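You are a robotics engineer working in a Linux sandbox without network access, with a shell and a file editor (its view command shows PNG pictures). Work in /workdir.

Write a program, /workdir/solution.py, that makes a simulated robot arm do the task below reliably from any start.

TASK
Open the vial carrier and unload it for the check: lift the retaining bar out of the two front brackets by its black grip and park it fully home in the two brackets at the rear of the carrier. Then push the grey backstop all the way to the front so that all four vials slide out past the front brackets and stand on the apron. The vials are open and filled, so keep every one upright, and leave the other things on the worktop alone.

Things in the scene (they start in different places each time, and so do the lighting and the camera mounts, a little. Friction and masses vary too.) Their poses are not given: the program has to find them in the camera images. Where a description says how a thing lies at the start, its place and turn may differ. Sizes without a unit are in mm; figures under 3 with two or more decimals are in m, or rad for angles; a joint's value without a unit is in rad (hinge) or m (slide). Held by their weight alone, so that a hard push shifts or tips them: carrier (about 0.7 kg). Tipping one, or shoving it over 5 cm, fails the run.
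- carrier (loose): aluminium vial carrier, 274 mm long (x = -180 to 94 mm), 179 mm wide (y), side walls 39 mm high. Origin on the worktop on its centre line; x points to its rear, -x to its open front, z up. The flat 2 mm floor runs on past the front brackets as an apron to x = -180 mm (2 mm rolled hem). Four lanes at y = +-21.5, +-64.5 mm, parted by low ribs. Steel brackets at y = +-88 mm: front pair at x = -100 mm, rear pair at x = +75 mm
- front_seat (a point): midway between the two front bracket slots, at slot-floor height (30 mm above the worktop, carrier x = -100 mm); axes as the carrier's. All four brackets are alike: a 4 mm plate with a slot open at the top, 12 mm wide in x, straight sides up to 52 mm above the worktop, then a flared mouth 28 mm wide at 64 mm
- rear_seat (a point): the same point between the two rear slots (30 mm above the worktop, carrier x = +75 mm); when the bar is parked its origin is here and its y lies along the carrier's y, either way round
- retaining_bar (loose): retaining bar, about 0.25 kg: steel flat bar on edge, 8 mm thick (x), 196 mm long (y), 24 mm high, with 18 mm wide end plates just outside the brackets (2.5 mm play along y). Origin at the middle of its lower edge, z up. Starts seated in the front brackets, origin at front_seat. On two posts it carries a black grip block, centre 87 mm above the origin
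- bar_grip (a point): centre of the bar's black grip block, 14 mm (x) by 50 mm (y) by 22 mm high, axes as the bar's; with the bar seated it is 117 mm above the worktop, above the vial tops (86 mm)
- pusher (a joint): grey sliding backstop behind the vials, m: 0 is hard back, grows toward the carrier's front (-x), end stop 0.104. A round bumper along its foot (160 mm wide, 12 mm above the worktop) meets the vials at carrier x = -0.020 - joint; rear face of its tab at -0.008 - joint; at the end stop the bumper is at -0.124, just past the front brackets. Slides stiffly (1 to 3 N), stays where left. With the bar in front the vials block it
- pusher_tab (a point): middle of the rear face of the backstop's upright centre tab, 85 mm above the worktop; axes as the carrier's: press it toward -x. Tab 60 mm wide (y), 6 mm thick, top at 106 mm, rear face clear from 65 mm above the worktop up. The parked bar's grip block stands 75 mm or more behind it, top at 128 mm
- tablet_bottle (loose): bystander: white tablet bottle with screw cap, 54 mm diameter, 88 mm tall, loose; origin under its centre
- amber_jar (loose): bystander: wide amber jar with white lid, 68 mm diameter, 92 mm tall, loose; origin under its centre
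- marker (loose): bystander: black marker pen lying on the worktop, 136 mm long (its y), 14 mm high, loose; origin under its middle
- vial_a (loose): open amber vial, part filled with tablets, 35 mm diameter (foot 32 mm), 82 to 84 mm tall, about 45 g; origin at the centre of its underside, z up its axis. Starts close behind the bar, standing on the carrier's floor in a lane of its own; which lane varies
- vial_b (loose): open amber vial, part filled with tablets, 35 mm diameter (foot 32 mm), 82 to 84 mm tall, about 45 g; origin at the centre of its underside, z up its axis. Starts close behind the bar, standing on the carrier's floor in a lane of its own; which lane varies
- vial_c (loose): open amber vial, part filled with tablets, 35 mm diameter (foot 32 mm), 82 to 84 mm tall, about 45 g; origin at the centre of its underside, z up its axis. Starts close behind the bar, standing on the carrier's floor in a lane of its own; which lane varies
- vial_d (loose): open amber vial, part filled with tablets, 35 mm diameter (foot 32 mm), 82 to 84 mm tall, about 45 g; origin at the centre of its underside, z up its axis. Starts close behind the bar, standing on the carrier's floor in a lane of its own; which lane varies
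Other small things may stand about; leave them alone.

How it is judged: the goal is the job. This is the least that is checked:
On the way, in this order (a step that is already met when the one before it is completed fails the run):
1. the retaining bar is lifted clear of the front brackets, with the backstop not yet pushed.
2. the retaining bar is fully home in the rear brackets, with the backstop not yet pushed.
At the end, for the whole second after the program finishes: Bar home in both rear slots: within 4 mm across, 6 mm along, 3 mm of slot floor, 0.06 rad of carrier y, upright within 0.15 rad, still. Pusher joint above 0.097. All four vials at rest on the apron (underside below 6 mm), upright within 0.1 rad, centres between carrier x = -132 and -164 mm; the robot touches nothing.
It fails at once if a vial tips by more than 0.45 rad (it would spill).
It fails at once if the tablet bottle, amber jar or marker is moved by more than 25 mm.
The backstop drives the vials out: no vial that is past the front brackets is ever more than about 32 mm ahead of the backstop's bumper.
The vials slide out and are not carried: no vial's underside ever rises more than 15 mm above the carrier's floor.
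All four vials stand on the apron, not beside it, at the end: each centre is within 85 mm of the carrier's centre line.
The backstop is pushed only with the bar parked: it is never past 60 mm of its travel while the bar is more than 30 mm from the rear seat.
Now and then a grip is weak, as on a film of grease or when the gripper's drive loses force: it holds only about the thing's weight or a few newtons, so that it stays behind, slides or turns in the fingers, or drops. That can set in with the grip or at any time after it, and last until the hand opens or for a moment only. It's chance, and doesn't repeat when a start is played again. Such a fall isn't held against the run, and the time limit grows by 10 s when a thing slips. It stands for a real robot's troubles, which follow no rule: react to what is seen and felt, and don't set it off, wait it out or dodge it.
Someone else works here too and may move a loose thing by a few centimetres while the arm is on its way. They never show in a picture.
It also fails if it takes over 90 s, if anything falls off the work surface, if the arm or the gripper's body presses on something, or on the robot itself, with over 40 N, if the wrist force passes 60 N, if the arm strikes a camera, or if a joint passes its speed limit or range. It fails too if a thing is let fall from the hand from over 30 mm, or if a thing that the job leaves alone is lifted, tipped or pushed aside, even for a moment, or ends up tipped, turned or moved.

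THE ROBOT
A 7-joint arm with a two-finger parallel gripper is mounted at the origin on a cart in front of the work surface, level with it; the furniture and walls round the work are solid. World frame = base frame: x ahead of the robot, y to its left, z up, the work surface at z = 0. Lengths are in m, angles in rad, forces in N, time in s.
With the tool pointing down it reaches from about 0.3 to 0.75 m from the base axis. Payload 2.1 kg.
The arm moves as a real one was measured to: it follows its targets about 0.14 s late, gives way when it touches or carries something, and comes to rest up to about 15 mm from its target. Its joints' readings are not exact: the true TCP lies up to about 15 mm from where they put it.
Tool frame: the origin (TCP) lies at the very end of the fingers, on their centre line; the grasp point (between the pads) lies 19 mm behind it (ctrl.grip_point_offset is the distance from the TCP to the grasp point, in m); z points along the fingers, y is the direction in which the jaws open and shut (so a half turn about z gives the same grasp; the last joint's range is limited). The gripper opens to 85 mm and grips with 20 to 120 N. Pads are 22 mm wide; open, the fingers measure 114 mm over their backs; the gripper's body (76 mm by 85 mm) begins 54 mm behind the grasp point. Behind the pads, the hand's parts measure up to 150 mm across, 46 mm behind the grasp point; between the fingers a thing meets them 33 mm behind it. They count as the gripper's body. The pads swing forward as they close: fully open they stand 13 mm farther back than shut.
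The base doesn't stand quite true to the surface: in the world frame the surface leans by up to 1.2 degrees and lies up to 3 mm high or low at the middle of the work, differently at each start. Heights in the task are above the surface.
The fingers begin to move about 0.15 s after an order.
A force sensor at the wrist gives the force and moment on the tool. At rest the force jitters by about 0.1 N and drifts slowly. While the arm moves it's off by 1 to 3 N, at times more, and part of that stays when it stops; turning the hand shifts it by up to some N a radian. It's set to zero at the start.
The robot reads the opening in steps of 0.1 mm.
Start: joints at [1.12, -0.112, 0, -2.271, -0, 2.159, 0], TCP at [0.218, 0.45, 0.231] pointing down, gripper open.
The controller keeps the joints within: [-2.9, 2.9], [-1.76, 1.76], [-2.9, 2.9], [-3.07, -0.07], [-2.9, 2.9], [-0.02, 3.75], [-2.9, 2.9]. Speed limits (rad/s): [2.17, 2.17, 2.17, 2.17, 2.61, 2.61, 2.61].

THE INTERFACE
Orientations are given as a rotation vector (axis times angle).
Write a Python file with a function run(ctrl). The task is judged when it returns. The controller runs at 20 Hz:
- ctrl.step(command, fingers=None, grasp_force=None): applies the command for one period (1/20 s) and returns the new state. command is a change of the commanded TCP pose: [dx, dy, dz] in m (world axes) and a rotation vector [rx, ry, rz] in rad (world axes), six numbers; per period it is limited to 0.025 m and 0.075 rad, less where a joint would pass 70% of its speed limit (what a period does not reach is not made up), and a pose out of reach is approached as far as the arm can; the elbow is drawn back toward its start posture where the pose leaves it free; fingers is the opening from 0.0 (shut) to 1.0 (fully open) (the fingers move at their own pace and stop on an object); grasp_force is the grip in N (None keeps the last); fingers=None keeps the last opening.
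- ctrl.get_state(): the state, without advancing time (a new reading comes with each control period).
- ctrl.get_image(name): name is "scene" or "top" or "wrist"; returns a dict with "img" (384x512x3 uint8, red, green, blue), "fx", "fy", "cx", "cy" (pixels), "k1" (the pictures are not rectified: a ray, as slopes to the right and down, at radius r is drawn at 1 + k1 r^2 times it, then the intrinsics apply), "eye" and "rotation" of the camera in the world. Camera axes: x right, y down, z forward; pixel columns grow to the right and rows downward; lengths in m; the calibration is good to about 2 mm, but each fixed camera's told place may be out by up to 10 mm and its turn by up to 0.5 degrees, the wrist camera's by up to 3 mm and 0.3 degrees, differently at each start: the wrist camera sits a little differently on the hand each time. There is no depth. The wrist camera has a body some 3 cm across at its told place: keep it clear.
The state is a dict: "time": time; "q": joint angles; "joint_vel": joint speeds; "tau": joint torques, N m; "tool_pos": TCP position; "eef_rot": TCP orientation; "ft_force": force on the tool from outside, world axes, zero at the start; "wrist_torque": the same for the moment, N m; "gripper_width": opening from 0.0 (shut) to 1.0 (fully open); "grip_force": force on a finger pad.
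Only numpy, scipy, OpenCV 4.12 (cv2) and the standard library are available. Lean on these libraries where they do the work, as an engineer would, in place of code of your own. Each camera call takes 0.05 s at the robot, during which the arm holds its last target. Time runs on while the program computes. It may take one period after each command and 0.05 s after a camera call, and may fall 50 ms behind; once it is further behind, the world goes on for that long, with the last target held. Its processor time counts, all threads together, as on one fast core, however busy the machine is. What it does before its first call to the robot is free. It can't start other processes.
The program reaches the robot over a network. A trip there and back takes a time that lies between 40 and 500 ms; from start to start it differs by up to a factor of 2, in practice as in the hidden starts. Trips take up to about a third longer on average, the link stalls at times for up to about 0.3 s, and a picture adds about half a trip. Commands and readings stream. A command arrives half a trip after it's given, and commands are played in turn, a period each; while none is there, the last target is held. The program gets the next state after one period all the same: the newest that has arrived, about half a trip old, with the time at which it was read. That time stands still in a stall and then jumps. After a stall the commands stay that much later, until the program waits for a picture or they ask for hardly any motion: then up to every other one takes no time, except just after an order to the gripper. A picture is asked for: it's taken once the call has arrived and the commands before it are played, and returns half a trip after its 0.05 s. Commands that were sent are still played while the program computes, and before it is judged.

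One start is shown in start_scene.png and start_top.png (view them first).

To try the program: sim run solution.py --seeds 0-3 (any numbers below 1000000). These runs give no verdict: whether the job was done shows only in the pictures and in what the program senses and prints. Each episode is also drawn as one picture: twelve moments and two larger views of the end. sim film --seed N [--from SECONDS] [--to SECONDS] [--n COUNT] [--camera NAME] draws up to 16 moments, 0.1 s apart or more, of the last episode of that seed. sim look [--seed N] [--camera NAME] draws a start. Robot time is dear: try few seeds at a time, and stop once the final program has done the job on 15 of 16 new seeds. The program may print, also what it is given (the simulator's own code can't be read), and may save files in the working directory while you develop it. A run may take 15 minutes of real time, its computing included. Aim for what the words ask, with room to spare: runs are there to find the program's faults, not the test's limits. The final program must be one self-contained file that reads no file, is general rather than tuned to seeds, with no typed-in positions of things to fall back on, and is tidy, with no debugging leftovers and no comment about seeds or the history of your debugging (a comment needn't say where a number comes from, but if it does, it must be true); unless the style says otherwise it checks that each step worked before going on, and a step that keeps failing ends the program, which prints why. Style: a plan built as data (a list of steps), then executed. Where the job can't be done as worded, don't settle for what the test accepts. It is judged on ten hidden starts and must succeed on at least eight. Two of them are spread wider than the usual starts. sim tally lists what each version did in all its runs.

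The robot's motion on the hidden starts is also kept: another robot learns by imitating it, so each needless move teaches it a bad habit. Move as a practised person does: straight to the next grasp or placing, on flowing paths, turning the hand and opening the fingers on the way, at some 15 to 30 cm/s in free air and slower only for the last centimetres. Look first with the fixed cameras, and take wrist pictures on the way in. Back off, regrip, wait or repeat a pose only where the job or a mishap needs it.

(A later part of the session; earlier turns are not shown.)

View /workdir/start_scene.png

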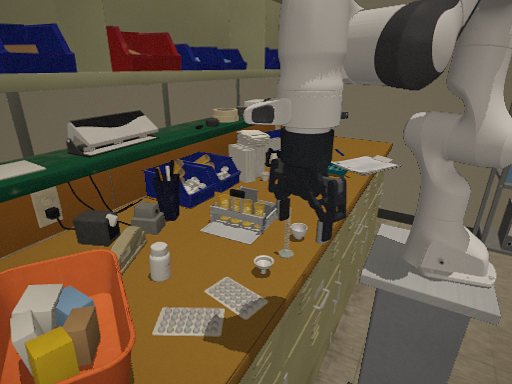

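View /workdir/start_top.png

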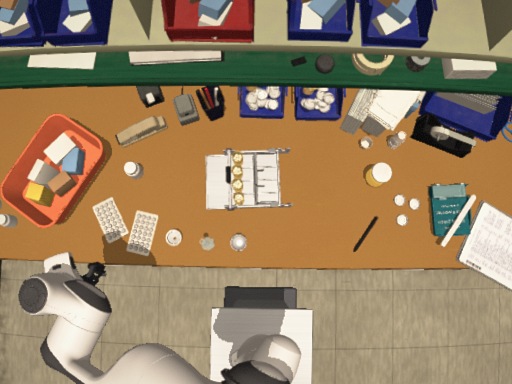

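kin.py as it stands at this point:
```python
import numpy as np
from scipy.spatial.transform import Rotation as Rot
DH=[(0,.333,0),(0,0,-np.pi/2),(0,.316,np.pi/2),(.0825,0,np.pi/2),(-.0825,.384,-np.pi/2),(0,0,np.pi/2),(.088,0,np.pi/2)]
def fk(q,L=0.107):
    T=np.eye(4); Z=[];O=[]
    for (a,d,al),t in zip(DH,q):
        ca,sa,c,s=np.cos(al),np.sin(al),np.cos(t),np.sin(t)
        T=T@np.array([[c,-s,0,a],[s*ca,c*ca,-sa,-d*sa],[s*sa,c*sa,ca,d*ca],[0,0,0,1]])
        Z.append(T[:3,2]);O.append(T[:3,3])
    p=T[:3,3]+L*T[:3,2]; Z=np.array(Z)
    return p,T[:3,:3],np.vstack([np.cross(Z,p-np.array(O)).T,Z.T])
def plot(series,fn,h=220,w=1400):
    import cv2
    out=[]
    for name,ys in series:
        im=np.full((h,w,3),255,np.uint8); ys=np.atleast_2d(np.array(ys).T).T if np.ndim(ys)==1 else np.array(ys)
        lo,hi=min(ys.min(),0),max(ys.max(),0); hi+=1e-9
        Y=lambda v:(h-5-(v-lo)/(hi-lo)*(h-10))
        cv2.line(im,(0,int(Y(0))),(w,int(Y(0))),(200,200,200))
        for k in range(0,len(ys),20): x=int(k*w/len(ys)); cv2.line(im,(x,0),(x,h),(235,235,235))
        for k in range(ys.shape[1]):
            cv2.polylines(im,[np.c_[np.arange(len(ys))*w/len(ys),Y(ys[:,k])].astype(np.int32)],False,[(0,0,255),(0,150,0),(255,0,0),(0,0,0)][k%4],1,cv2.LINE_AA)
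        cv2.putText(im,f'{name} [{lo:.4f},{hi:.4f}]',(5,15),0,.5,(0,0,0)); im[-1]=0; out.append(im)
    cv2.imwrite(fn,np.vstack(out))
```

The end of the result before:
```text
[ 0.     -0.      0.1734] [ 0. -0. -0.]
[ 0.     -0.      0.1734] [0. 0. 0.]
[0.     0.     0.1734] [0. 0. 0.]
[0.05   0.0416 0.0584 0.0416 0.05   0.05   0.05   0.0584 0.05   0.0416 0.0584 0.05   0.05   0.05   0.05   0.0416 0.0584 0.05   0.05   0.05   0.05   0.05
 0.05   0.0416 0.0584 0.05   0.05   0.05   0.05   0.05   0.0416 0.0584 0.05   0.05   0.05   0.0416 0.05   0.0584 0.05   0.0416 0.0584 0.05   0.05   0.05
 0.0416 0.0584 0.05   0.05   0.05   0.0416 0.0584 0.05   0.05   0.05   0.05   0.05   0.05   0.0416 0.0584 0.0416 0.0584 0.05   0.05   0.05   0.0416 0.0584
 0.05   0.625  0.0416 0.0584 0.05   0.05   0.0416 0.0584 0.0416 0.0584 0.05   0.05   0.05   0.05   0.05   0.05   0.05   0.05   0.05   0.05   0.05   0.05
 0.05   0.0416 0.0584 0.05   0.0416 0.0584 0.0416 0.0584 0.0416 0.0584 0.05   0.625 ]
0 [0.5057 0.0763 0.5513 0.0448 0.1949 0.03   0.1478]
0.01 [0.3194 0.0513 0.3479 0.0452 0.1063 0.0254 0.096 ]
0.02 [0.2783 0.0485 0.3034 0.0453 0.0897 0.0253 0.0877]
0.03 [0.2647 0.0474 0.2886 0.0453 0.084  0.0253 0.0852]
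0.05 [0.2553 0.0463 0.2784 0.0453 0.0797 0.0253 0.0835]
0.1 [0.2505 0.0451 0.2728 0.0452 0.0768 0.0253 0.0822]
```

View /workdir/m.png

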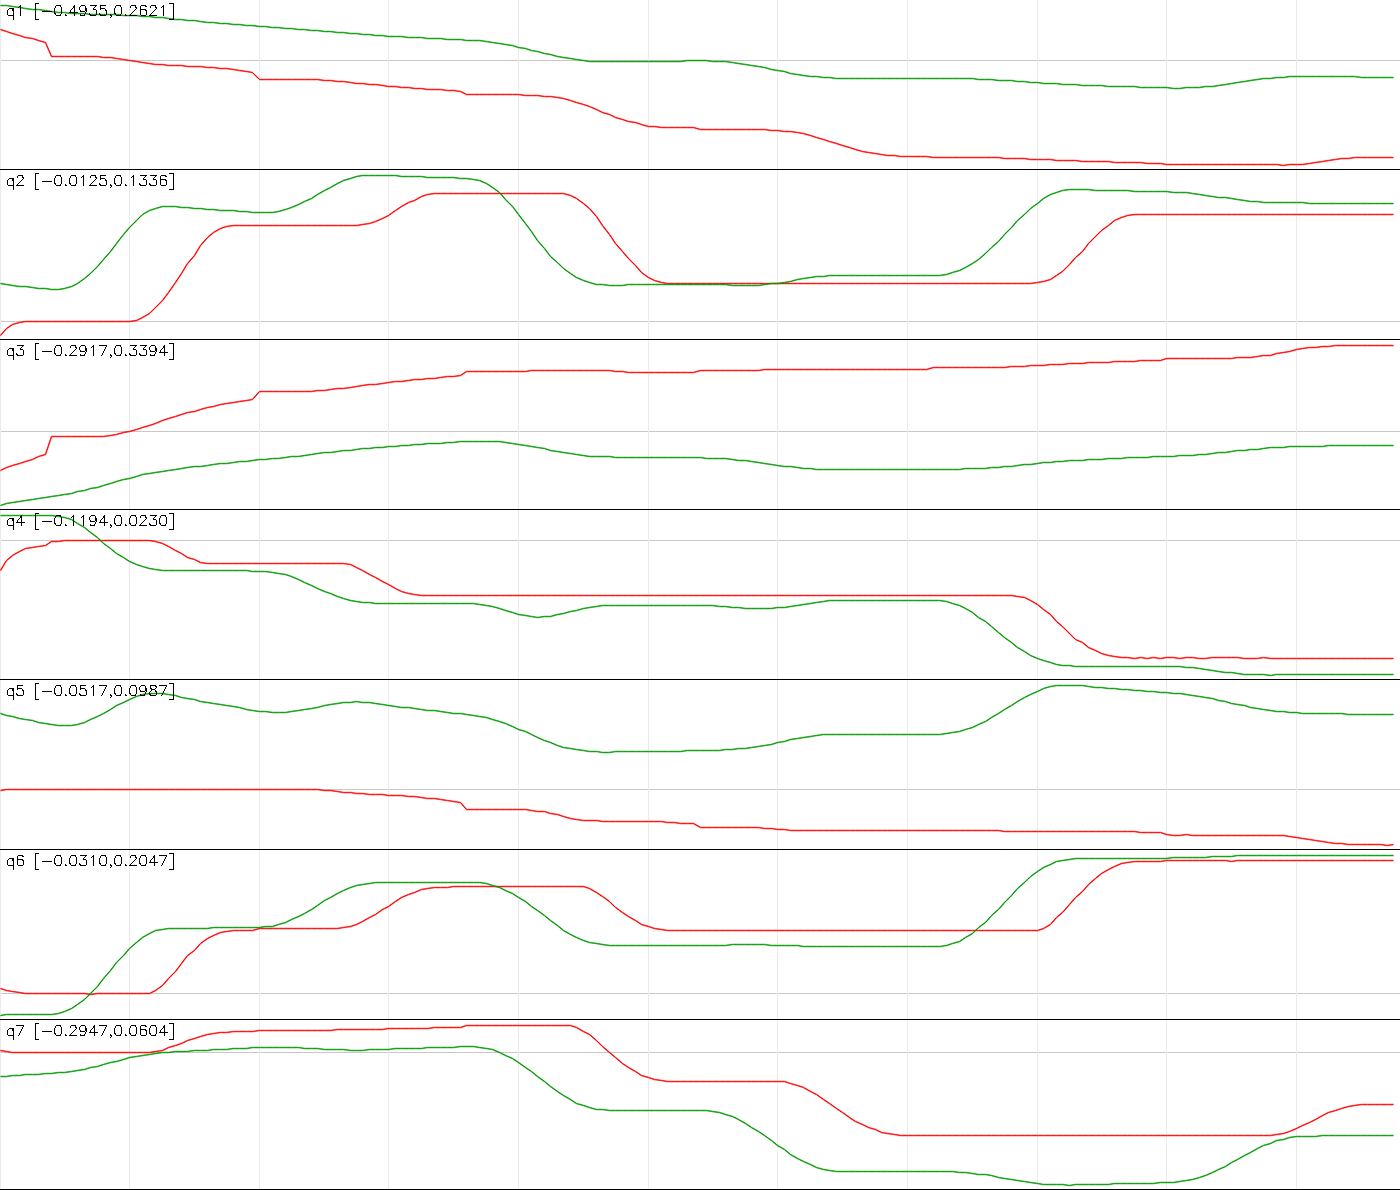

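```bash
cd /workdir; cat > an2.py <<'E'
from kin import *
import pickle,glob
from scipy.optimize import least_squares
np.set_printoptions(precision=4,suppress=True,linewidth=160)
L=.107+.1734
q0=np.array([1.12,-0.112,0,-2.271,0,2.159,0])
def sim(log,k,W,cap=9):
    q=q0.copy();out=[]
    for pc,rc,_ in log:
        for it in range(2):
            p,R,J=fk(q,L); e=np.r_[pc-p,(Rot.from_rotvec(rc)*Rot.from_matrix(R).inv()).as_rotvec()]
            Ji=np.linalg.pinv(J); q=q+Ji@e
            if it==0:q=q+np.clip(k*(np.eye(7)-Ji@J)@(W*(q0-q)),-cap,cap)
        out.append(q)
    return np.array(out)
for f in sorted(glob.glob('d/p1_*')):
    d=pickle.load(open(f,'rb')); log=d['log']
    T=np.array([l[2]['time'] for l in log]); idx=list(np.where(np.diff(T)>.25)[0])+[len(log)-1]
    idx=np.cumsum([56+12,32,32,36,36,36,36])-1
    Qr=np.array([s['q'] for _,s in d['ims']])
    for name,W in (('q3',np.eye(7)[2]),('q3q5',np.eye(7)[2]+np.eye(7)[4]),('234',np.array([0,1,1,1,0,0,0.]))):
        r=least_squares(lambda x:(sim(log,x[0],W)[idx]-Qr)[:,2],[.03],diff_step=1e-2,max_nfev=6)
        print(f,name,r.x,r.fun)
    W=np.eye(7)[2]
    r=least_squares(lambda x:(sim(log,x[0],W)[idx]-Qr)[:,2],[.03],diff_step=1e-2,max_nfev=6)
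    print(sim(log,r.x[0],W)[idx]-Qr)
E
python3 an2.py
```

```text
d/p1_28233.pkl q3 [0.034] [-0.0057 -0.0036 -0.0005  0.0042  0.0074  0.0087 -0.0054]
d/p1_28233.pkl q3q5 [0.0332] [-0.0041 -0.0038  0.0001  0.0037  0.0058  0.0076 -0.006 ]
d/p1_28233.pkl 234 [0.0335] [-0.0067 -0.0038  0.0008  0.0047  0.007   0.0086 -0.0053]
[[ 0.0023  0.0133 -0.0057  0.0259  0.0239 -0.0248 -0.0215]
 [ 0.0046 -0.0084 -0.0036 -0.006   0.0146  0.0098  0.0128]
 [ 0.0018 -0.0045 -0.0005 -0.008   0.0097  0.0142  0.0143]
 [-0.0058 -0.0304  0.0042 -0.0209 -0.0088 -0.0107 -0.0096]
 [-0.0096 -0.0356  0.0074 -0.0253 -0.0101 -0.0087 -0.01  ]
 [-0.0115 -0.006   0.0087 -0.0085 -0.0045  0.0139 -0.0124]
 [ 0.01   -0.0032 -0.0054 -0.0047 -0.013   0.0123  0.0263]]
d/p1_30318.pkl q3 [0.0349] [-0.     -0.003  -0.0029  0.0012  0.0055  0.0077 -0.0053]
d/p1_30318.pkl q3q5 [0.0327] [-0.0046 -0.0035  0.0003  0.0035  0.0064  0.0091 -0.0042]
d/p1_30318.pkl 234 [0.0327] [-0.0051 -0.0031  0.0001  0.0036  0.0068  0.0091 -0.0042]
[[-0.0023  0.0056 -0.      0.0218  0.0003 -0.0248 -0.0061]
 [ 0.005  -0.0114 -0.003  -0.0083 -0.0194  0.0091  0.0241]
 [ 0.0045 -0.0065 -0.0029 -0.009  -0.0209  0.0132  0.0247]
 [-0.0022 -0.0214  0.0012 -0.0102 -0.0197 -0.0166 -0.0036]
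 [-0.007  -0.0185  0.0055 -0.0059 -0.0202 -0.0178 -0.0058]
 [-0.0091 -0.0075  0.0077 -0.0102 -0.0204  0.0139 -0.0027]
 [ 0.0091 -0.0123 -0.0053 -0.0169 -0.0257  0.0162  0.0299]]
d/p1_32044.pkl q3 [0.0316] [-0.0013 -0.0017  0.0012  0.0024  0.0024  0.0034 -0.0091]
d/p1_32044.pkl q3q5 [0.0311] [-0.0024 -0.0025  0.0013  0.0025  0.0028  0.0048 -0.0079]
d/p1_32044.pkl 234 [0.0311] [-0.003  -0.0026  0.0013  0.0027  0.0032  0.005  -0.0078]
[[-0.0004  0.0147 -0.0013  0.0276  0.0211 -0.0247 -0.0199]
 [ 0.004  -0.0069 -0.0017 -0.0076  0.0173  0.0125  0.0122]
 [ 0.0015 -0.003   0.0012 -0.0072  0.0156  0.0148  0.0132]
 [-0.0033 -0.0149  0.0024  0.0036  0.0126 -0.0235 -0.0168]
 [-0.0043  0.0118  0.0024  0.0253  0.0167 -0.024  -0.019 ]
 [-0.0045 -0.0064  0.0034 -0.0097  0.0165  0.0147 -0.0187]
 [ 0.0145 -0.0339 -0.0091 -0.0326  0.0034  0.0149  0.02  ]]
```

```bash
cd /workdir; cat > an3.py <<'E'
exec(open('an2.py').read().split('for f in')[0])
Kq=np.diag([40,30,50,25,35,25,10.])
for kx in (400,750):
  Kx=np.diag([kx]*3+[15]*3)
  for f in sorted(glob.glob('d/p1_*')):
    d=pickle.load(open(f,'rb')); log=d['log']
    idx=np.cumsum([56+12,32,32,36,36,36,36])-1
    Qr=np.array([s['q'] for _,s in d['ims']])
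    qc=sim(log,.033,np.eye(7)[2])[idx]
    print(kx,f)
    for i,(a,b) in enumerate(zip(qc,Qr)):
        J=fk(b,.107)[2]; Jt=fk(b,L)[2]
        print(np.round((Kq+J.T@Kx@J)@(a-b),2),np.round((Kq+Jt.T@Kx@Jt)@(a-b),2),np.sign(np.round(b-Qr[i-1],3)) if i else '')
E
python3 an3.py
```

```text
400 d/p1_28233.pkl
[ 0.39  0.02 -0.67  1.41  0.99 -0.5  -0.3 ] [ 0.98 -0.21 -0.08  1.38  1.17 -0.42 -0.3 ] 
[ 0.41 -1.11 -0.65  0.45  0.9   0.49  0.43] [ 0.9  -1.2  -0.14  0.78  1.11  0.67  0.43] [-1.  1.  1. -1.  1.  1.  1.]
[ 0.23 -0.38 -0.41 -0.09  0.67  0.49  0.43] [ 0.53 -0.46 -0.1   0.2   0.81  0.63  0.43] [-1.  1.  1. -1.  0.  1.  1.]
[-0.13 -2.4  -0.18 -0.28 -0.47 -0.41 -0.29] [-0.26 -1.82 -0.31 -0.88 -0.6  -0.99 -0.29] [-1. -1. -1. -1.  0. -1. -1.]
[-0.38 -2.82 -0.06 -0.3  -0.54 -0.34 -0.31] [-0.53 -2.18 -0.21 -0.91 -0.69 -0.95 -0.31] [-1. -1.  1. -1.  0.  0. -1.]
[-0.48 -0.51  0.09 -0.05 -0.3   0.5  -0.32] [-0.56 -0.57 -0.    0.25 -0.4   0.64 -0.32] [-1.  1.  1. -1.  0.  1. -1.]
[ 0.79 -0.44 -0.1   0.17 -0.41  0.49  0.45] [ 0.4  -0.56 -0.47  0.52 -0.39  0.69  0.45] [1. 0. 1. 0. 0. 1. 1.]
400 d/p1_30318.pkl
[ 0.39 -0.7  -0.83  1.51  0.07 -0.48 -0.16] [ 0.36 -0.79 -0.87  1.45  0.03 -0.47 -0.16] 
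[ 0.61 -1.44 -1.08  0.53 -0.61  0.48  0.39] [-0.06 -1.42 -1.76  0.73 -0.79  0.61  0.39] [-1.  1.  1. -1.  0.  1.  1.]
[ 0.5  -0.6  -0.91  0.01 -0.68  0.48  0.38] [-0.25 -0.61 -1.68  0.22 -0.88  0.61  0.38] [-1.  1.  1. -1. -1.  1.  1.]
[ 0.09 -2.28 -0.66  0.39 -0.92 -0.48 -0.25] [-0.49 -1.84 -1.27 -0.15 -1.19 -0.94 -0.25] [-1. -1.  1.  0. -1. -1. -1.]
[-0.24 -2.2  -0.42  0.62 -0.97 -0.45 -0.3 ] [-0.82 -1.84 -1.04  0.16 -1.27 -0.84 -0.3 ] [-1.  0.  1.  0. -1.  0. -1.]
[-0.36 -0.66 -0.17 -0.04 -0.94  0.5  -0.24] [-0.93 -0.68 -0.8   0.19 -1.19  0.62 -0.24] [-1.  1.  1. -1. -1.  1.  0.]
[ 0.75 -0.88 -0.3  -0.35 -1.    0.5   0.44] [-0.17 -0.79 -1.22 -0.22 -1.16  0.51  0.44] [ 1.  0.  1.  0. -1.  0.  1.]
400 d/p1_32044.pkl
[-0.09  0.16  0.45  1.45  0.86 -0.49 -0.31] [ 0.48 -0.11  1.01  1.46  1.08 -0.37 -0.31] 
[ 0.01 -0.77  0.36  0.16  0.95  0.5   0.43] [ 0.56 -0.84  0.94  0.46  1.23  0.67  0.43] [-1.  1.  1. -1.  1.  1.  1.]
[-0.04 -0.24  0.46 -0.1   0.87  0.5   0.45] [ 0.43 -0.33  0.96  0.2   1.1   0.67  0.45] [-1.  1.  1. -1.  0.  1.  0.]
[-0.24 -2.2   0.44  1.2   0.49 -0.48 -0.29] [ 0.22 -2.01  0.91  0.9   0.62 -0.72 -0.29] [-1. -1. -1.  1.  0. -1. -1.]
[-0.32  0.01  0.41  1.39  0.65 -0.48 -0.3 ] [ 0.19 -0.21  0.92  1.38  0.78 -0.37 -0.3 ] [-1.  1.  1.  1.  0. -1. -1.]
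[-0.3  -0.54  0.43 -0.1   0.62  0.51 -0.28] [ 0.25 -0.59  0.99  0.18  0.75  0.64 -0.28] [-1.  1.  1. -1.  0.  1.  0.]
[ 0.99 -2.78  0.17 -0.37  0.3   0.51  0.45] [ 1.01 -2.42  0.23 -0.39  0.47  0.28  0.45] [ 1. -1.  1. -1.  0.  1.  1.]
750 d/p1_28233.pkl
[ 0.31 -0.38 -0.75  2.24  0.98 -0.25 -0.3 ] [ 1.42 -0.81  0.36  2.18  1.33 -0.1  -0.3 ] 
[ 0.6  -1.67 -0.47  0.82  0.91  0.55  0.43] [ 1.53 -1.84  0.49  1.43  1.3   0.88  0.43] [-1.  1.  1. -1.  1.  1.  1.]
[ 0.41 -0.44 -0.24 -0.13  0.68  0.46  0.43] [ 0.97 -0.59  0.36  0.42  0.93  0.74  0.43] [-1.  1.  1. -1.  0.  1.  1.]
[-0.4  -3.72 -0.46 -0.04 -0.49 -0.52 -0.29] [-0.63 -2.63 -0.7  -1.17 -0.72 -1.61 -0.29] [-1. -1. -1. -1.  0. -1. -1.]
[-0.73 -4.35 -0.41 -0.03 -0.57 -0.46 -0.31] [-0.99 -3.14 -0.69 -1.16 -0.85 -1.61 -0.31] [-1. -1.  1. -1.  0.  0. -1.]
[-0.79 -0.66 -0.22 -0.06 -0.31  0.48 -0.32] [-0.93 -0.76 -0.39  0.5  -0.5   0.75 -0.32] [-1.  1.  1. -1.  0.  1. -1.]
[ 1.22 -0.6   0.33  0.28 -0.39  0.51  0.45] [ 0.5  -0.82 -0.38  0.93 -0.36  0.89  0.45] [1. 0. 1. 0. 0. 1. 1.]
750 d/p1_30318.pkl
[ 0.28 -1.59 -0.99  2.46  0.06 -0.24 -0.16] [ 0.23 -1.77 -1.07  2.35 -0.01 -0.22 -0.16] 
[ 0.67 -2.32 -1.07  1.04 -0.6   0.54  0.39] [-0.59 -2.26 -2.35  1.41 -0.94  0.79  0.39] [-1.  1.  1. -1.  0.  1.  1.]
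[ 0.55 -0.86 -0.87  0.09 -0.68  0.48  0.38] [-0.85 -0.88 -2.32  0.49 -1.04  0.72  0.38] [-1.  1.  1. -1. -1.  1.  1.]
[-0.24 -3.81 -1.    1.03 -0.94 -0.46 -0.25] [-1.33 -2.98 -2.15  0.01 -1.46 -1.33 -0.25] [-1. -1.  1.  0. -1. -1. -1.]
[-0.65 -3.74 -0.85  1.36 -1.   -0.39 -0.3 ] [-1.75 -3.05 -2.01  0.49 -1.56 -1.11 -0.3 ] [-1.  0.  1.  0. -1.  0. -1.]
[-0.73 -0.92 -0.52 -0.   -0.96  0.49 -0.24] [-1.8  -0.94 -1.7   0.44 -1.42  0.71 -0.24] [-1.  1.  1. -1. -1.  1.  0.]
[ 1.09 -1.19  0.04 -0.43 -0.98  0.42  0.44] [-0.63 -1.01 -1.7  -0.19 -1.28  0.45  0.44] [ 1.  0.  1.  0. -1.  0.  1.]
750 d/p1_32044.pkl
[-0.02 -0.19  0.51  2.26  0.87 -0.22 -0.31] [ 1.03 -0.71  1.57  2.28  1.27 -0.   -0.31] 
[ 0.36 -1.09  0.71  0.32  0.97  0.52  0.43] [ 1.41 -1.21  1.8   0.87  1.48  0.82  0.43] [-1.  1.  1. -1.  1.  1.  1.]
[ 0.32 -0.21  0.81 -0.18  0.88  0.48  0.45] [ 1.2  -0.39  1.76  0.4   1.31  0.8   0.45] [-1.  1.  1. -1.  0.  1.  0.]
[-0.28 -3.79  0.39  2.24  0.49 -0.31 -0.29] [ 0.59 -3.42  1.27  1.67  0.73 -0.78 -0.29] [-1. -1. -1.  1.  0. -1. -1.]
[-0.38 -0.42  0.34  2.19  0.64 -0.23 -0.3 ] [ 0.57 -0.83  1.3   2.18  0.9  -0.03 -0.3 ] [-1.  1.  1.  1.  0. -1. -1.]
[-0.36 -0.68  0.36 -0.12  0.62  0.48 -0.28] [ 0.66 -0.78  1.42  0.4   0.86  0.73 -0.28] [-1.  1.  1. -1.  0.  1.  0.]
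[ 1.66 -4.1   0.82 -0.2   0.32  0.42  0.45] [ 1.68 -3.44  0.94 -0.24  0.65 -0.02  0.45] [ 1. -1.  1. -1.  0.  1.  1.]
```

```bash
cd /workdir; python3 -c "
import pickle,numpy as np,cv2
d=pickle.load(open('d/p1_30318.pkl','rb'))
im=[i[0]['img'][...,::-1] for i in d['ims']]
def c(k,x,y,s=100): return cv2.resize(im[k][y:y+s,x:x+s],(500,500),interpolation=cv2.INTER_CUBIC)
cv2.imwrite('m.png',np.vstack([np.hstack([c(6,400,50),c(6,400,140),c(6,110,40)]),np.hstack([c(5,390,115),c(2,380,140),c(2,100,130)]),np.hstack([c(3,380,15),c(0,330,180),c(0,140,180)])]))
d=pickle.load(open('d/p1_32044.pkl','rb'));im=[i[0]['img'][...,::-1] for i in d['ims']]
d=pickle.load(open('d/p1_28233.pkl','rb'));im2=[i[0]['img'][...,::-1] for i in d['ims']]
cv2.imwrite('m2.png',np.vstack([np.hstack(im[0:3]),np.hstack(im[3:6]),np.hstack([im2[0],im2[2],im2[4]])]))
"
```

View /workdir/m.png

View /workdir/m2.png

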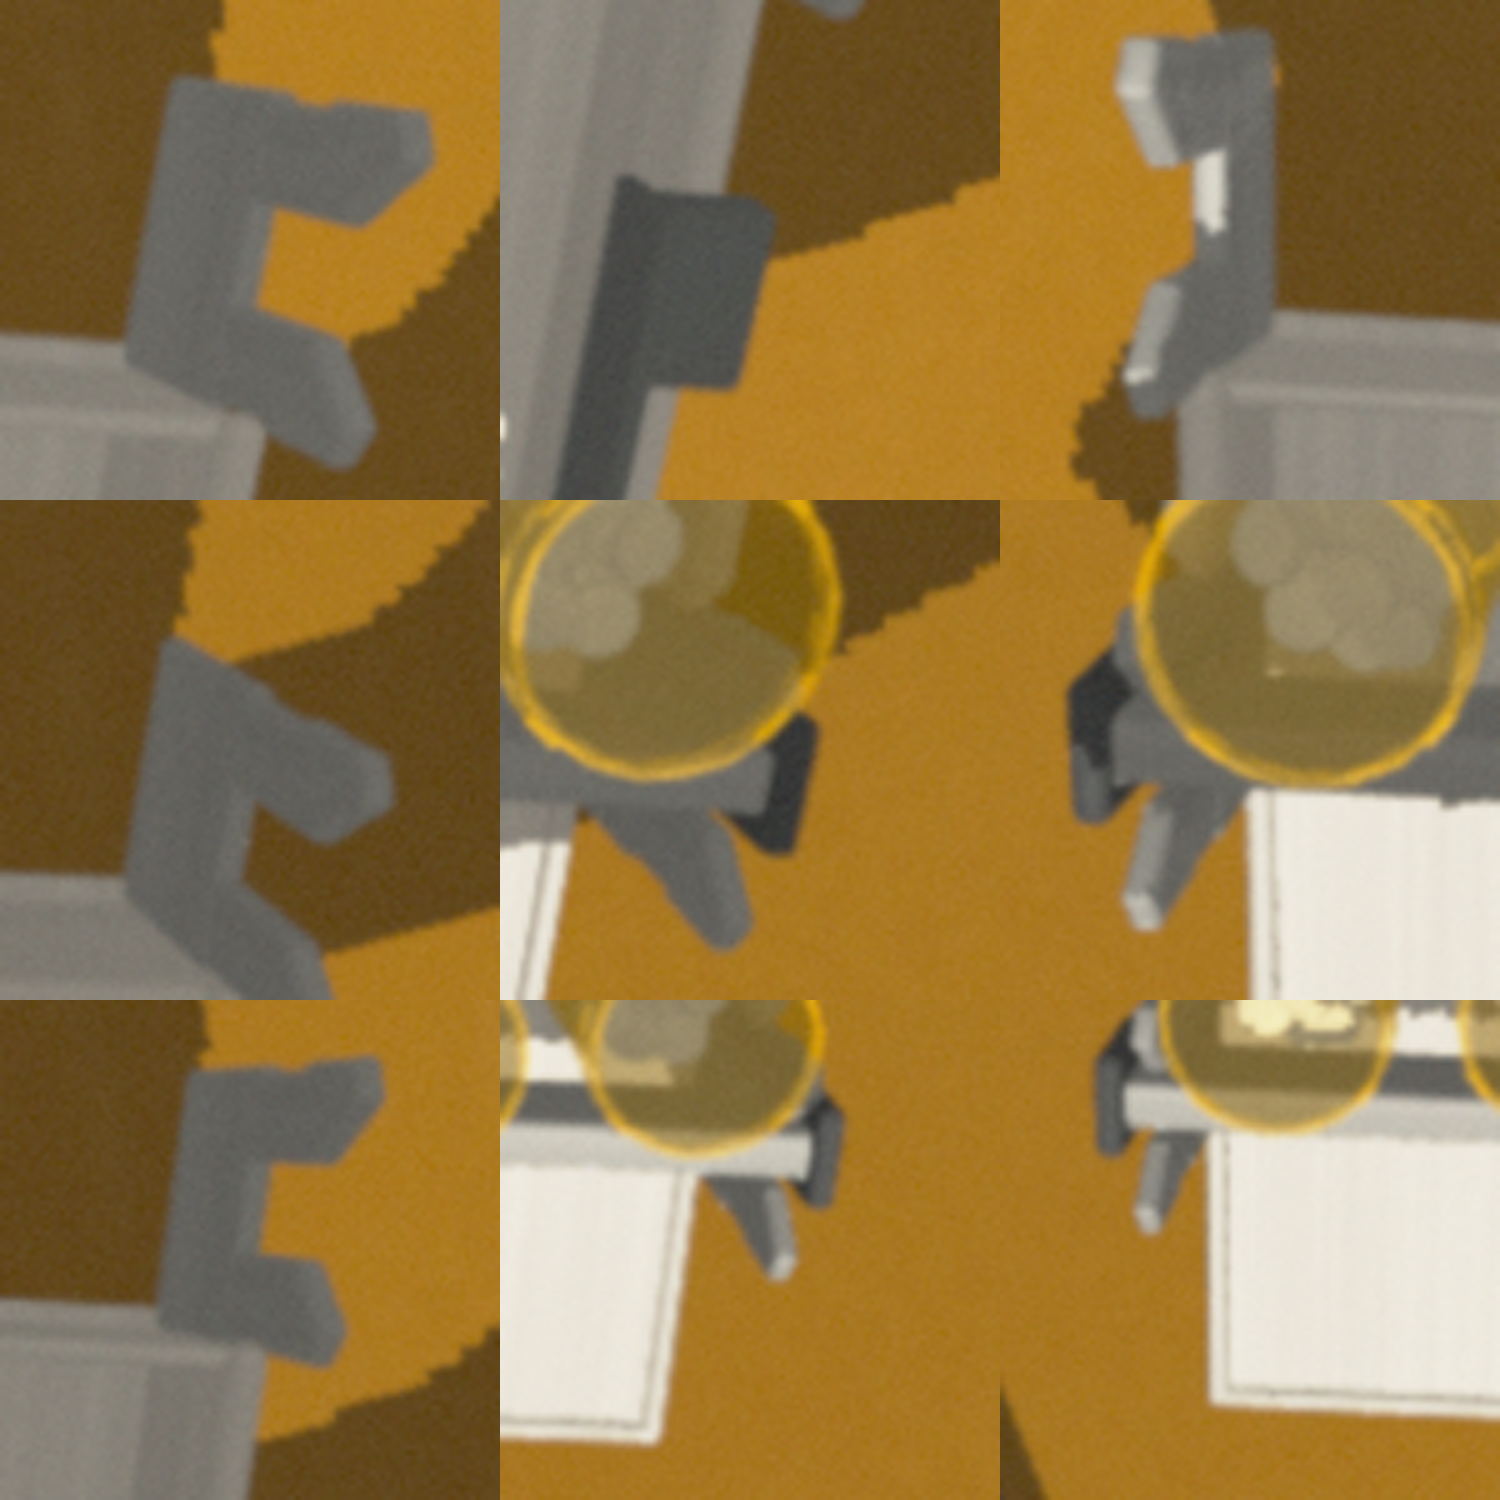

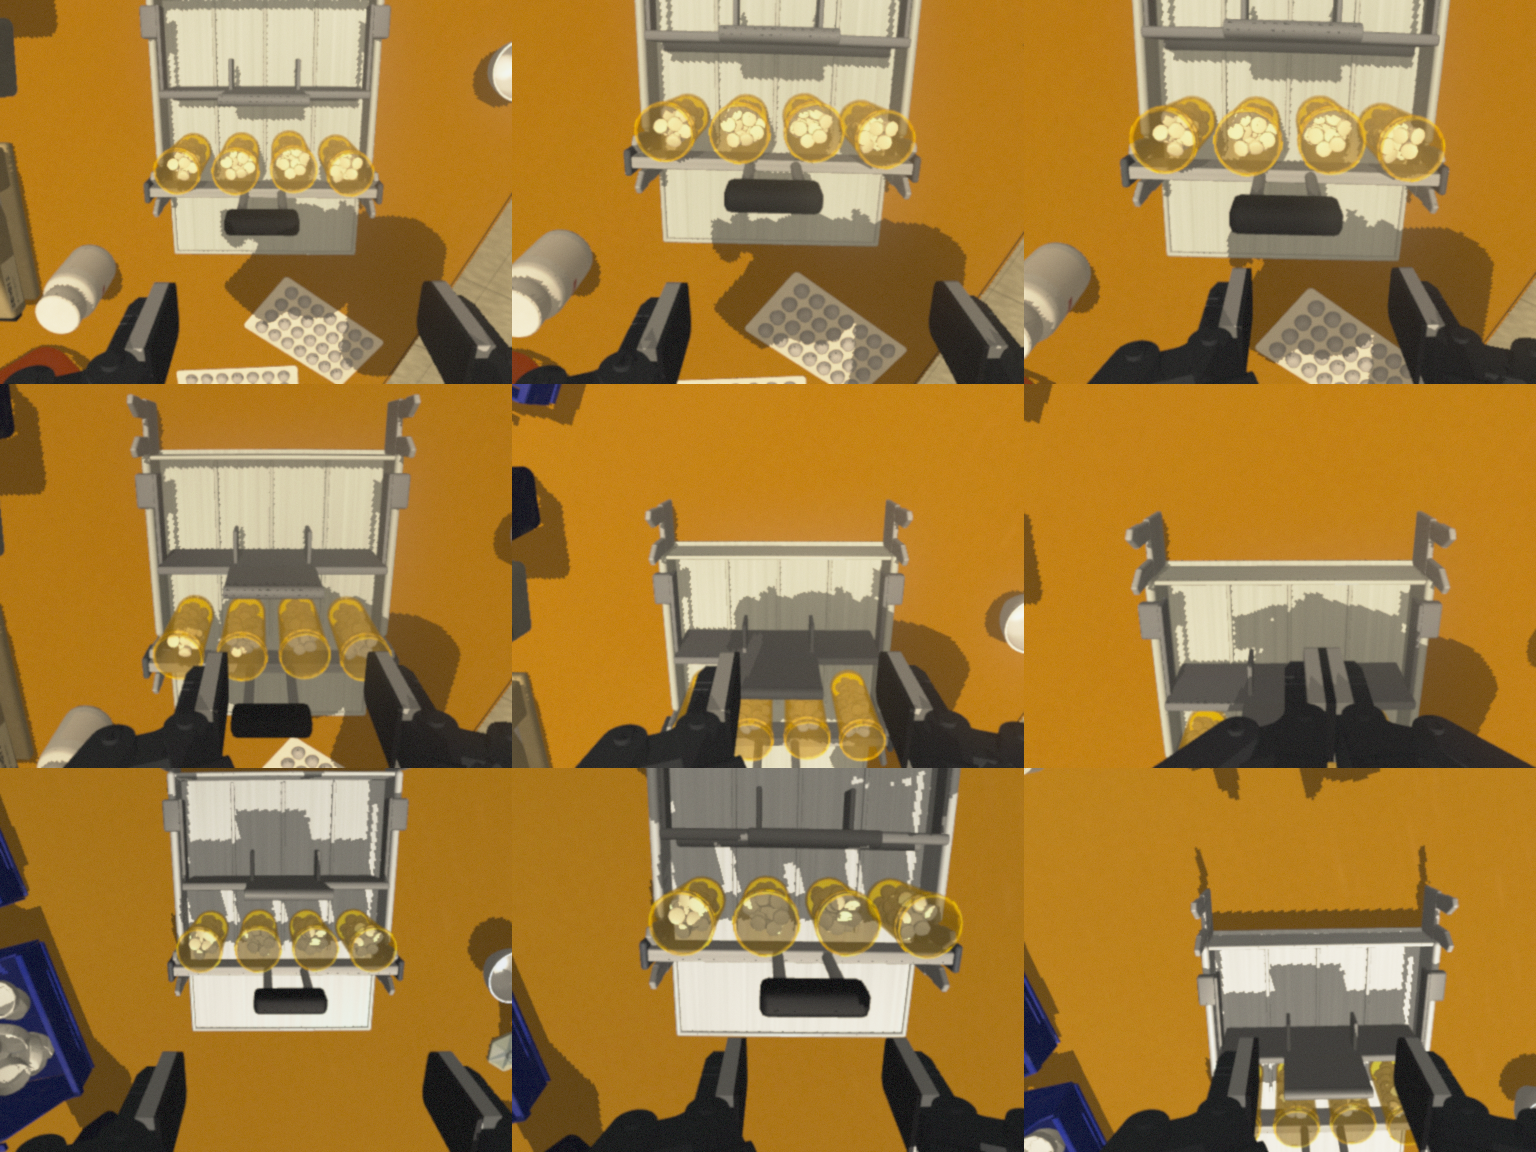

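```bash
cd /workdir; cat > vis.py <<'E'
import numpy as np, cv2
from scipy.spatial.transform import Rotation as Rot
def frame(p=(0,0,0),r=(0,0,0)):
    T=np.eye(4); T[:3,:3]=Rot.from_rotvec(r).as_matrix(); T[:3,3]=p; return T
def apply(T,P): return np.asarray(P)@T[:3,:3].T+T[:3,3]
inv=np.linalg.inv
def box(x,y,z): return np.array([(a,b,c) for a in x for b in y for c in z])/1000
def plate(xz,y): return np.array([(a,b,c) for a,c in xz for b in y])/1000
def both(part): return [part,part*[1,-1,1]]
S0=dict(ay=86,az=3,ax=-180,rx=61,ry=86,rz=37,wy=89.5,wz=37,wx=-88,by0=86,by1=90,bx=14,bz0=0,tx=19,tz=61,kx=14,kz=50,cx0=28,cx1=48,cy=93,cz0=34,cz1=43,
  ex=9,ey0=94,ey1=98,ez0=0,ez1=24,gc=2,rx2=62,sx=6,sz=52,mx=14,mz=64,fz=30)
def shapes(S):
    g=type('S',(),S)
    C=[box((g.ax,-90),(-g.ay,g.ay),(0,g.az)),box((-100,g.rx),(-g.ry,g.ry),(0,g.rz)),box((g.wx,g.rx2),(-g.wy,g.wy),(g.wz-1.5,g.wz+1.5))]
    for x in(-100,75):
        y=(g.by0,g.by1)
        C+=both(box((x-g.bx,x+g.bx),y,(g.bz0,g.fz)))
        for s in(-1,1):
            C+=both(box((x+s*g.sx,x+s*g.kx),y,(30,g.kz)))
            C+=both(plate([(x+s*g.sx,g.sz),(x+s*g.mx,g.mz),(x+s*g.tx,g.tz),(x+s*g.kx,g.kz)],y))
    P=both(box((g.cx0,g.cx1),(80,g.cy),(g.cz0,g.cz1)))
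    B=[box((-4,4),(-g.ey0,g.ey0),(0,24))]+both(box((-g.ex,g.ex),(g.ey0,g.ey1),(g.ez0,g.ez1)))
    c=g.gc
    G=[np.vstack([box((-7,7),(-25+c,25-c),(76+c,98-c)),box((-7+c,7-c),(-25,25),(76+c,98-c)),box((-7+c,7-c),(-25+c,25-c),(76,98))])]
    return C,P,B,G
class View:
    def __init__(s,shot):
        s.pose=frame(shot['eye'],shot['rotation']); s.img=shot['img']
        s.f=np.array([shot['fx'],shot['fy']]); s.c=np.array([shot['cx'],shot['cy']]); s.k1=shot['k1']
        rgb=s.img.astype(np.float32)
        s.ch=np.dstack([rgb[...,0]-rgb[...,2],rgb.max(2)])
    def slopes(s,P):
        p=(P-s.pose[:3,3])@s.pose[:3,:3]; return p[...,:2]/p[...,2:]
    def project(s,P):
        n=s.slopes(P); return n*(1+s.k1*(n*n).sum(-1,keepdims=True))*s.f+s.c
def outline(v,parts,hide,gap=4):
    """parts: world vertex arrays -> rows (part,i,j), t, normal"""
    mask=np.zeros((484,612),np.uint8); rows=[];ts=[];ns=[];px=[]
    for k,P in enumerate(parts+hide):
        u=(v.slopes(P)*v.f+v.c+50).astype(np.float32)
        i=cv2.convexHull(u,returnPoints=False)[:,0]
        cv2.fillConvexPoly(mask,np.round(u[i]*16).astype(np.int32),1,shift=4)
        if k>=len(parts): continue
        j=np.roll(i,-1); d=u[j]-u[i]; L=np.hypot(*d.T)
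        n=np.where(L>3,np.ceil(np.sqrt(L*6)/gap*1.0),0).astype(int)
        e=np.repeat(np.arange(len(i)),n); t=(np.arange(n.sum())-np.repeat(np.cumsum(n)-n,n)+.5)/n[e]
        rows.append(np.c_[np.full(len(e),k),i[e],j[e]]); ts.append(t); ns.append(np.c_[d[e,1],-d[e,0]]/L[e,None]); px.append(u[i[e]]+t[:,None]*d[e])
    rows,t,n,px=map(np.concatenate,(rows,ts,ns,px))
    ok=((px>50)&(px<(562,434))).all(1)
    for r in(2,4):
        o=np.clip(np.round(px+r*n).astype(int),0,(611,483)); ok&=mask[o[:,1],o[:,0]]==0
    return rows[ok],t[ok],n[ok]
def edges(v,uv,n,reach,dark=False):
    s=np.arange(-reach-2.5,reach+2.6,.5); m=(uv[:,None]+s[:,None]*n[:,None]).astype(np.float32)
    pr=cv2.remap(v.ch,m[...,0],m[...,1],cv2.INTER_LINEAR,borderValue=(np.nan,np.nan))
    a,l=pr[...,0],pr[...,1]; sat=a/(l+1)
    if dark:
        sig=l; good=(l[:,:-10]<DARK)&(l[:,10:]>1.4*l[:,:-10]+12)
    else:
        sig=a; good=(sat[:,:-10]<.3)&(sat[:,10:]>.45)&(a[:,10:]-a[:,:-10]>20)
    g=sig[:,6:-4]-sig[:,4:-6]
    peak=np.zeros_like(good); peak[:,1:-1]=(g[:,1:-1]>=g[:,:-2])&(g[:,1:-1]>g[:,2:])&(g[:,1:-1]>.2*(sig[:,10:]-sig[:,:-10])[:,1:-1])
    cost=np.where(good&peak,abs(s[5:-5]),np.inf); k=np.clip(cost.argmin(1),1,g.shape[1]-2); r=np.arange(len(k))
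    ok=np.isfinite(cost[r,k]); g0,g1,g2=g[r,k-1],g[r,k],g[r,k+1]
    off=s[5:-5][k]+.25*(g0-g2)/np.minimum(g0-2*g1+g2,-1e-6)
    return np.where(ok,off,0),ok
DARK=75
E
cat > cal.py <<'E'
from vis import *
import pickle,glob,sys,json,os
from scipy.optimize import least_squares
from scipy.sparse import lil_matrix
np.set_printoptions(precision=4,suppress=True,linewidth=160)
S=dict(S0)
views=[]
for f in sorted(glob.glob('d/p1_*')):
    d=pickle.load(open(f,'rb'))
    for k,(im,s) in enumerate(d['ims']): views.append(dict(v=View(im),T=frame(d['o'],(0,0,d['yaw'])),B=frame((-.1,0,.03)),ep=f,k=k,j=0.))
def world(S,T,B,j):
    C,P,Bp,G=shapes(S)
    return [apply(T,p) for p in C]+[apply(T,p-[j,0,0]) for p in P]+[apply(T@B,p) for p in Bp+G]
def pts(W,rows,t):
    off=np.cumsum([0]+[len(w) for w in W]); A=np.vstack(W)
    return A[off[rows[:,0]]+rows[:,1]]*(1-t[:,None])+A[off[rows[:,0]]+rows[:,2]]*t[:,None]
def match(V,reach):
    v=V['v']; W=world(S,V['T'],V['B'],V['j'])
    rows,t,n=outline(v,W,[]); keep=rows[:,0]<len(W)-1; rows,t,n=rows[keep],t[keep],n[keep]
    uv=v.project(pts(W,rows,t)); off,ok=edges(v,uv,n,reach)
    r2,t2,n2=outline(v,W[-1:],[]); r2[:,0]=len(W)-1
    if len(t2) and V['k']<4:
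        uv2=v.project(pts(W,r2,t2)); off2,ok2=edges(v,uv2,n2,reach,True)
        rows,t,n,uv,off,ok=[np.concatenate(a) for a in((rows,r2),(t,t2),(n,n2),(uv,uv2),(off,off2),(ok,ok2))]
    V['all']=uv,ok; V['m']=rows[ok],t[ok],n[ok],(uv+off[:,None]*n)[ok]
def res(V,S,x):
    rows,t,n,tg=V['m']; W=world(S,V['T']@frame(x[:3],x[3:6]),V['B']@frame((x[6],x[7],0)),V['j'])
    return ((V['v'].project(pts(W,rows,t))-tg)*n).sum(1)
def prior(V,x):
    T=V['T']@frame(x[:3],x[3:6]); return np.r_[T[2,:2]/.02,T[2,3]/.01,(V['B'][:2,3]+x[6:8]-[-.1,0])/.001]
def upd(V,x): V['T']=V['T']@frame(x[:3],x[3:6]); V['B']=V['B']@frame((x[6],x[7],0))
for i,V in enumerate(views):
    if V['k']: V['T']=views[i-1]['T']
    for reach in(25,15,8,4):
        match(V,reach); r=least_squares(lambda x:np.r_[res(V,S,x),prior(V,x)*reach/4],np.zeros(8),loss='soft_l1',f_scale=reach/6,x_scale=.01,max_nfev=8); upd(V,r.x)
keys=list(S)
for it,reach in enumerate((6,4,3,2.5)):
    for V in views: match(V,reach)
    for gn in range(2):
        H=np.zeros((len(keys)+8*len(views),)*2); b=np.zeros(len(H)); nk=len(keys)
        for i,V in enumerate(views):
            f=lambda S,x:np.r_[res(V,S,x),prior(V,x)*.5]
            r0=f(S,np.zeros(8))
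            J=np.array([(f({**S,k:S[k]+.01},np.zeros(8))-r0)/.01 for k in keys]+[(f(S,np.eye(8)[k]*1e-5)-r0)/1e-5 for k in range(8)]).T
            w=1/(1+(r0/(reach/5))**2); w[-5:]=1; ix=np.r_[np.arange(nk),nk+8*i+np.arange(8)]
            H[np.ix_(ix,ix)]+=J.T@(J*w[:,None]); b[ix]+=J.T@(w*r0)
        sg=np.array([.01 if k in('ax','by0','by1','ey1','fz','sx') else 1.5 for k in keys])
        H[range(nk),range(nk)]+=1/sg**2; b[:nk]+=np.array([S[k]-S0[k] for k in keys])/sg**2
        x=-np.linalg.solve(H,b)
        for k,dx in zip(keys,x): S[k]+=dx
        for i,V in enumerate(views): upd(V,x[nk+8*i:nk+8*i+8])
print({k:round(float(v),1) for k,v in S.items()})
out=[]
for V in views:
    match(V,2.5); r=res(V,S,np.zeros(8)); print(V['k'],V['T'][:3,3],Rot.from_matrix(V['T'][:3,:3]).as_euler('ZYX'),V['B'][:2,3],len(r),V['all'][1].mean().round(2),np.median(abs(r)).round(2))
    im=cv2.resize(V['v'].img[...,::-1],None,fx=2,fy=2,interpolation=cv2.INTER_CUBIC)
    for p,o in zip(*V['all']): cv2.circle(im,tuple(np.round((p*2+.5)*4).astype(int)),4,(0,255,0) if o else (0,0,255),-1,shift=2)
    out.append(im[:650,150:950])
cv2.imwrite('m.png',np.vstack([np.hstack([out[9],out[10]]),np.hstack([out[12],out[13]])]))
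E
time python3 cal.py
```

View /workdir/m.png

```text
{'ay': 89.4, 'az': 4.3, 'ax': -180.0, 'rx': 59.2, 'ry': 86.0, 'rz': 37.0, 'wy': 90.8, 'wz': 36.9, 'wx': -88.2, 'by0': 86.0, 'by1': 90.0, 'bx': 18.9, 'bz0': 2.6, 'tx': 19.1, 'tz': 60.9, 'kx': 18.3, 'kz': 54.2, 'cx0': 27.9, 'cx1': 43.8, 'cy': 94.0, 'cz0': 34.0, 'cz1': 45.8, 'ex': 8.4, 'ey0': 94.1, 'ey1': 98.0, 'ez0': -0.1, 'ez1': 24.3, 'gc': 3.6, 'rx2': 60.6, 'sx': 6.0, 'sz': 52.3, 'mx': 14.0, 'mz': 64.1, 'fz': 30.0}
0 [ 0.532  -0.089   0.0027] [-1.8304  0.019   0.0074] [-0.1006 -0.0009] 98 0.84 0.21
1 [ 0.5324 -0.0886  0.0021] [-1.8305  0.0193  0.0084] [-0.1006 -0.0011] 102 0.89 0.28
2 [ 0.5325 -0.0887  0.0019] [-1.8296  0.0187  0.0093] [-0.1007 -0.001 ] 104 0.87 0.3
3 [ 0.5319 -0.0895  0.0025] [-1.8306  0.0101  0.0076] [-0.1003 -0.0012] 176 0.81 0.24
4 [ 0.5312 -0.0902  0.0027] [-1.8303  0.0134  0.007 ] [-0.1  0. ] 89 0.62 0.23
5 [ 0.5312 -0.0898  0.0024] [-1.8296  0.0161  0.0083] [-0.1  0. ] 99 0.86 0.23
6 [ 0.5317 -0.0896  0.0022] [-1.8302  0.012   0.0102] [-0.1008 -0.0012] 132 0.77 0.21
0 [ 0.5869 -0.1275  0.0068] [-1.8883  0.0152  0.0112] [-0.1004  0.0001] 95 0.78 0.23
1 [ 0.5872 -0.1276  0.0066] [-1.8865  0.0173  0.0121] [-0.1006  0.0001] 103 0.9 0.26
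2 [ 0.5869 -0.1277  0.0067] [-1.887   0.0145  0.0129] [-0.1006  0.0001] 109 0.89 0.24
3 [ 0.5862 -0.1283  0.0069] [-1.8875  0.0086  0.0084] [-0.1004 -0.0004] 174 0.8 0.26
4 [ 0.5852 -0.1289  0.0075] [-1.888   0.0114  0.0148] [-0.1001  0.0006] 90 0.67 0.25
5 [ 0.585  -0.1286  0.007 ] [-1.8878  0.0142  0.013 ] [-0.1  0. ] 93 0.82 0.31
6 [ 0.5855 -0.1283  0.0067] [-1.8871  0.01    0.0101] [-0.1008 -0.0001] 133 0.76 0.19
0 [0.5541 0.1604 0.0053] [-1.1419  0.0105 -0.0043] [-0.1012  0.0009] 104 0.91 0.16
1 [0.5542 0.1611 0.0046] [-1.1412  0.0092 -0.003 ] [-0.101   0.0009] 104 0.9 0.19
2 [0.5542 0.161  0.0045] [-1.1413  0.0085 -0.0023] [-0.1011  0.001 ] 106 0.86 0.2
3 [0.5536 0.1599 0.0051] [-1.1421  0.0017 -0.0051] [-0.1005  0.0007] 193 0.85 0.26
4 [0.553  0.1589 0.0057] [-1.1411  0.008  -0.0049] [-0.1002  0.0002] 112 0.75 0.2
5 [0.5528 0.1589 0.0049] [-1.1405  0.0068 -0.0075] [-0.0989  0.    ] 108 0.86 0.27
6 [0.5533 0.1595 0.0047] [-1.141   0.0037 -0.0041] [-0.1009  0.0008] 152 0.84 0.22

real	0m5.156s
user	0m5.489s
sys	0m0.140s
```

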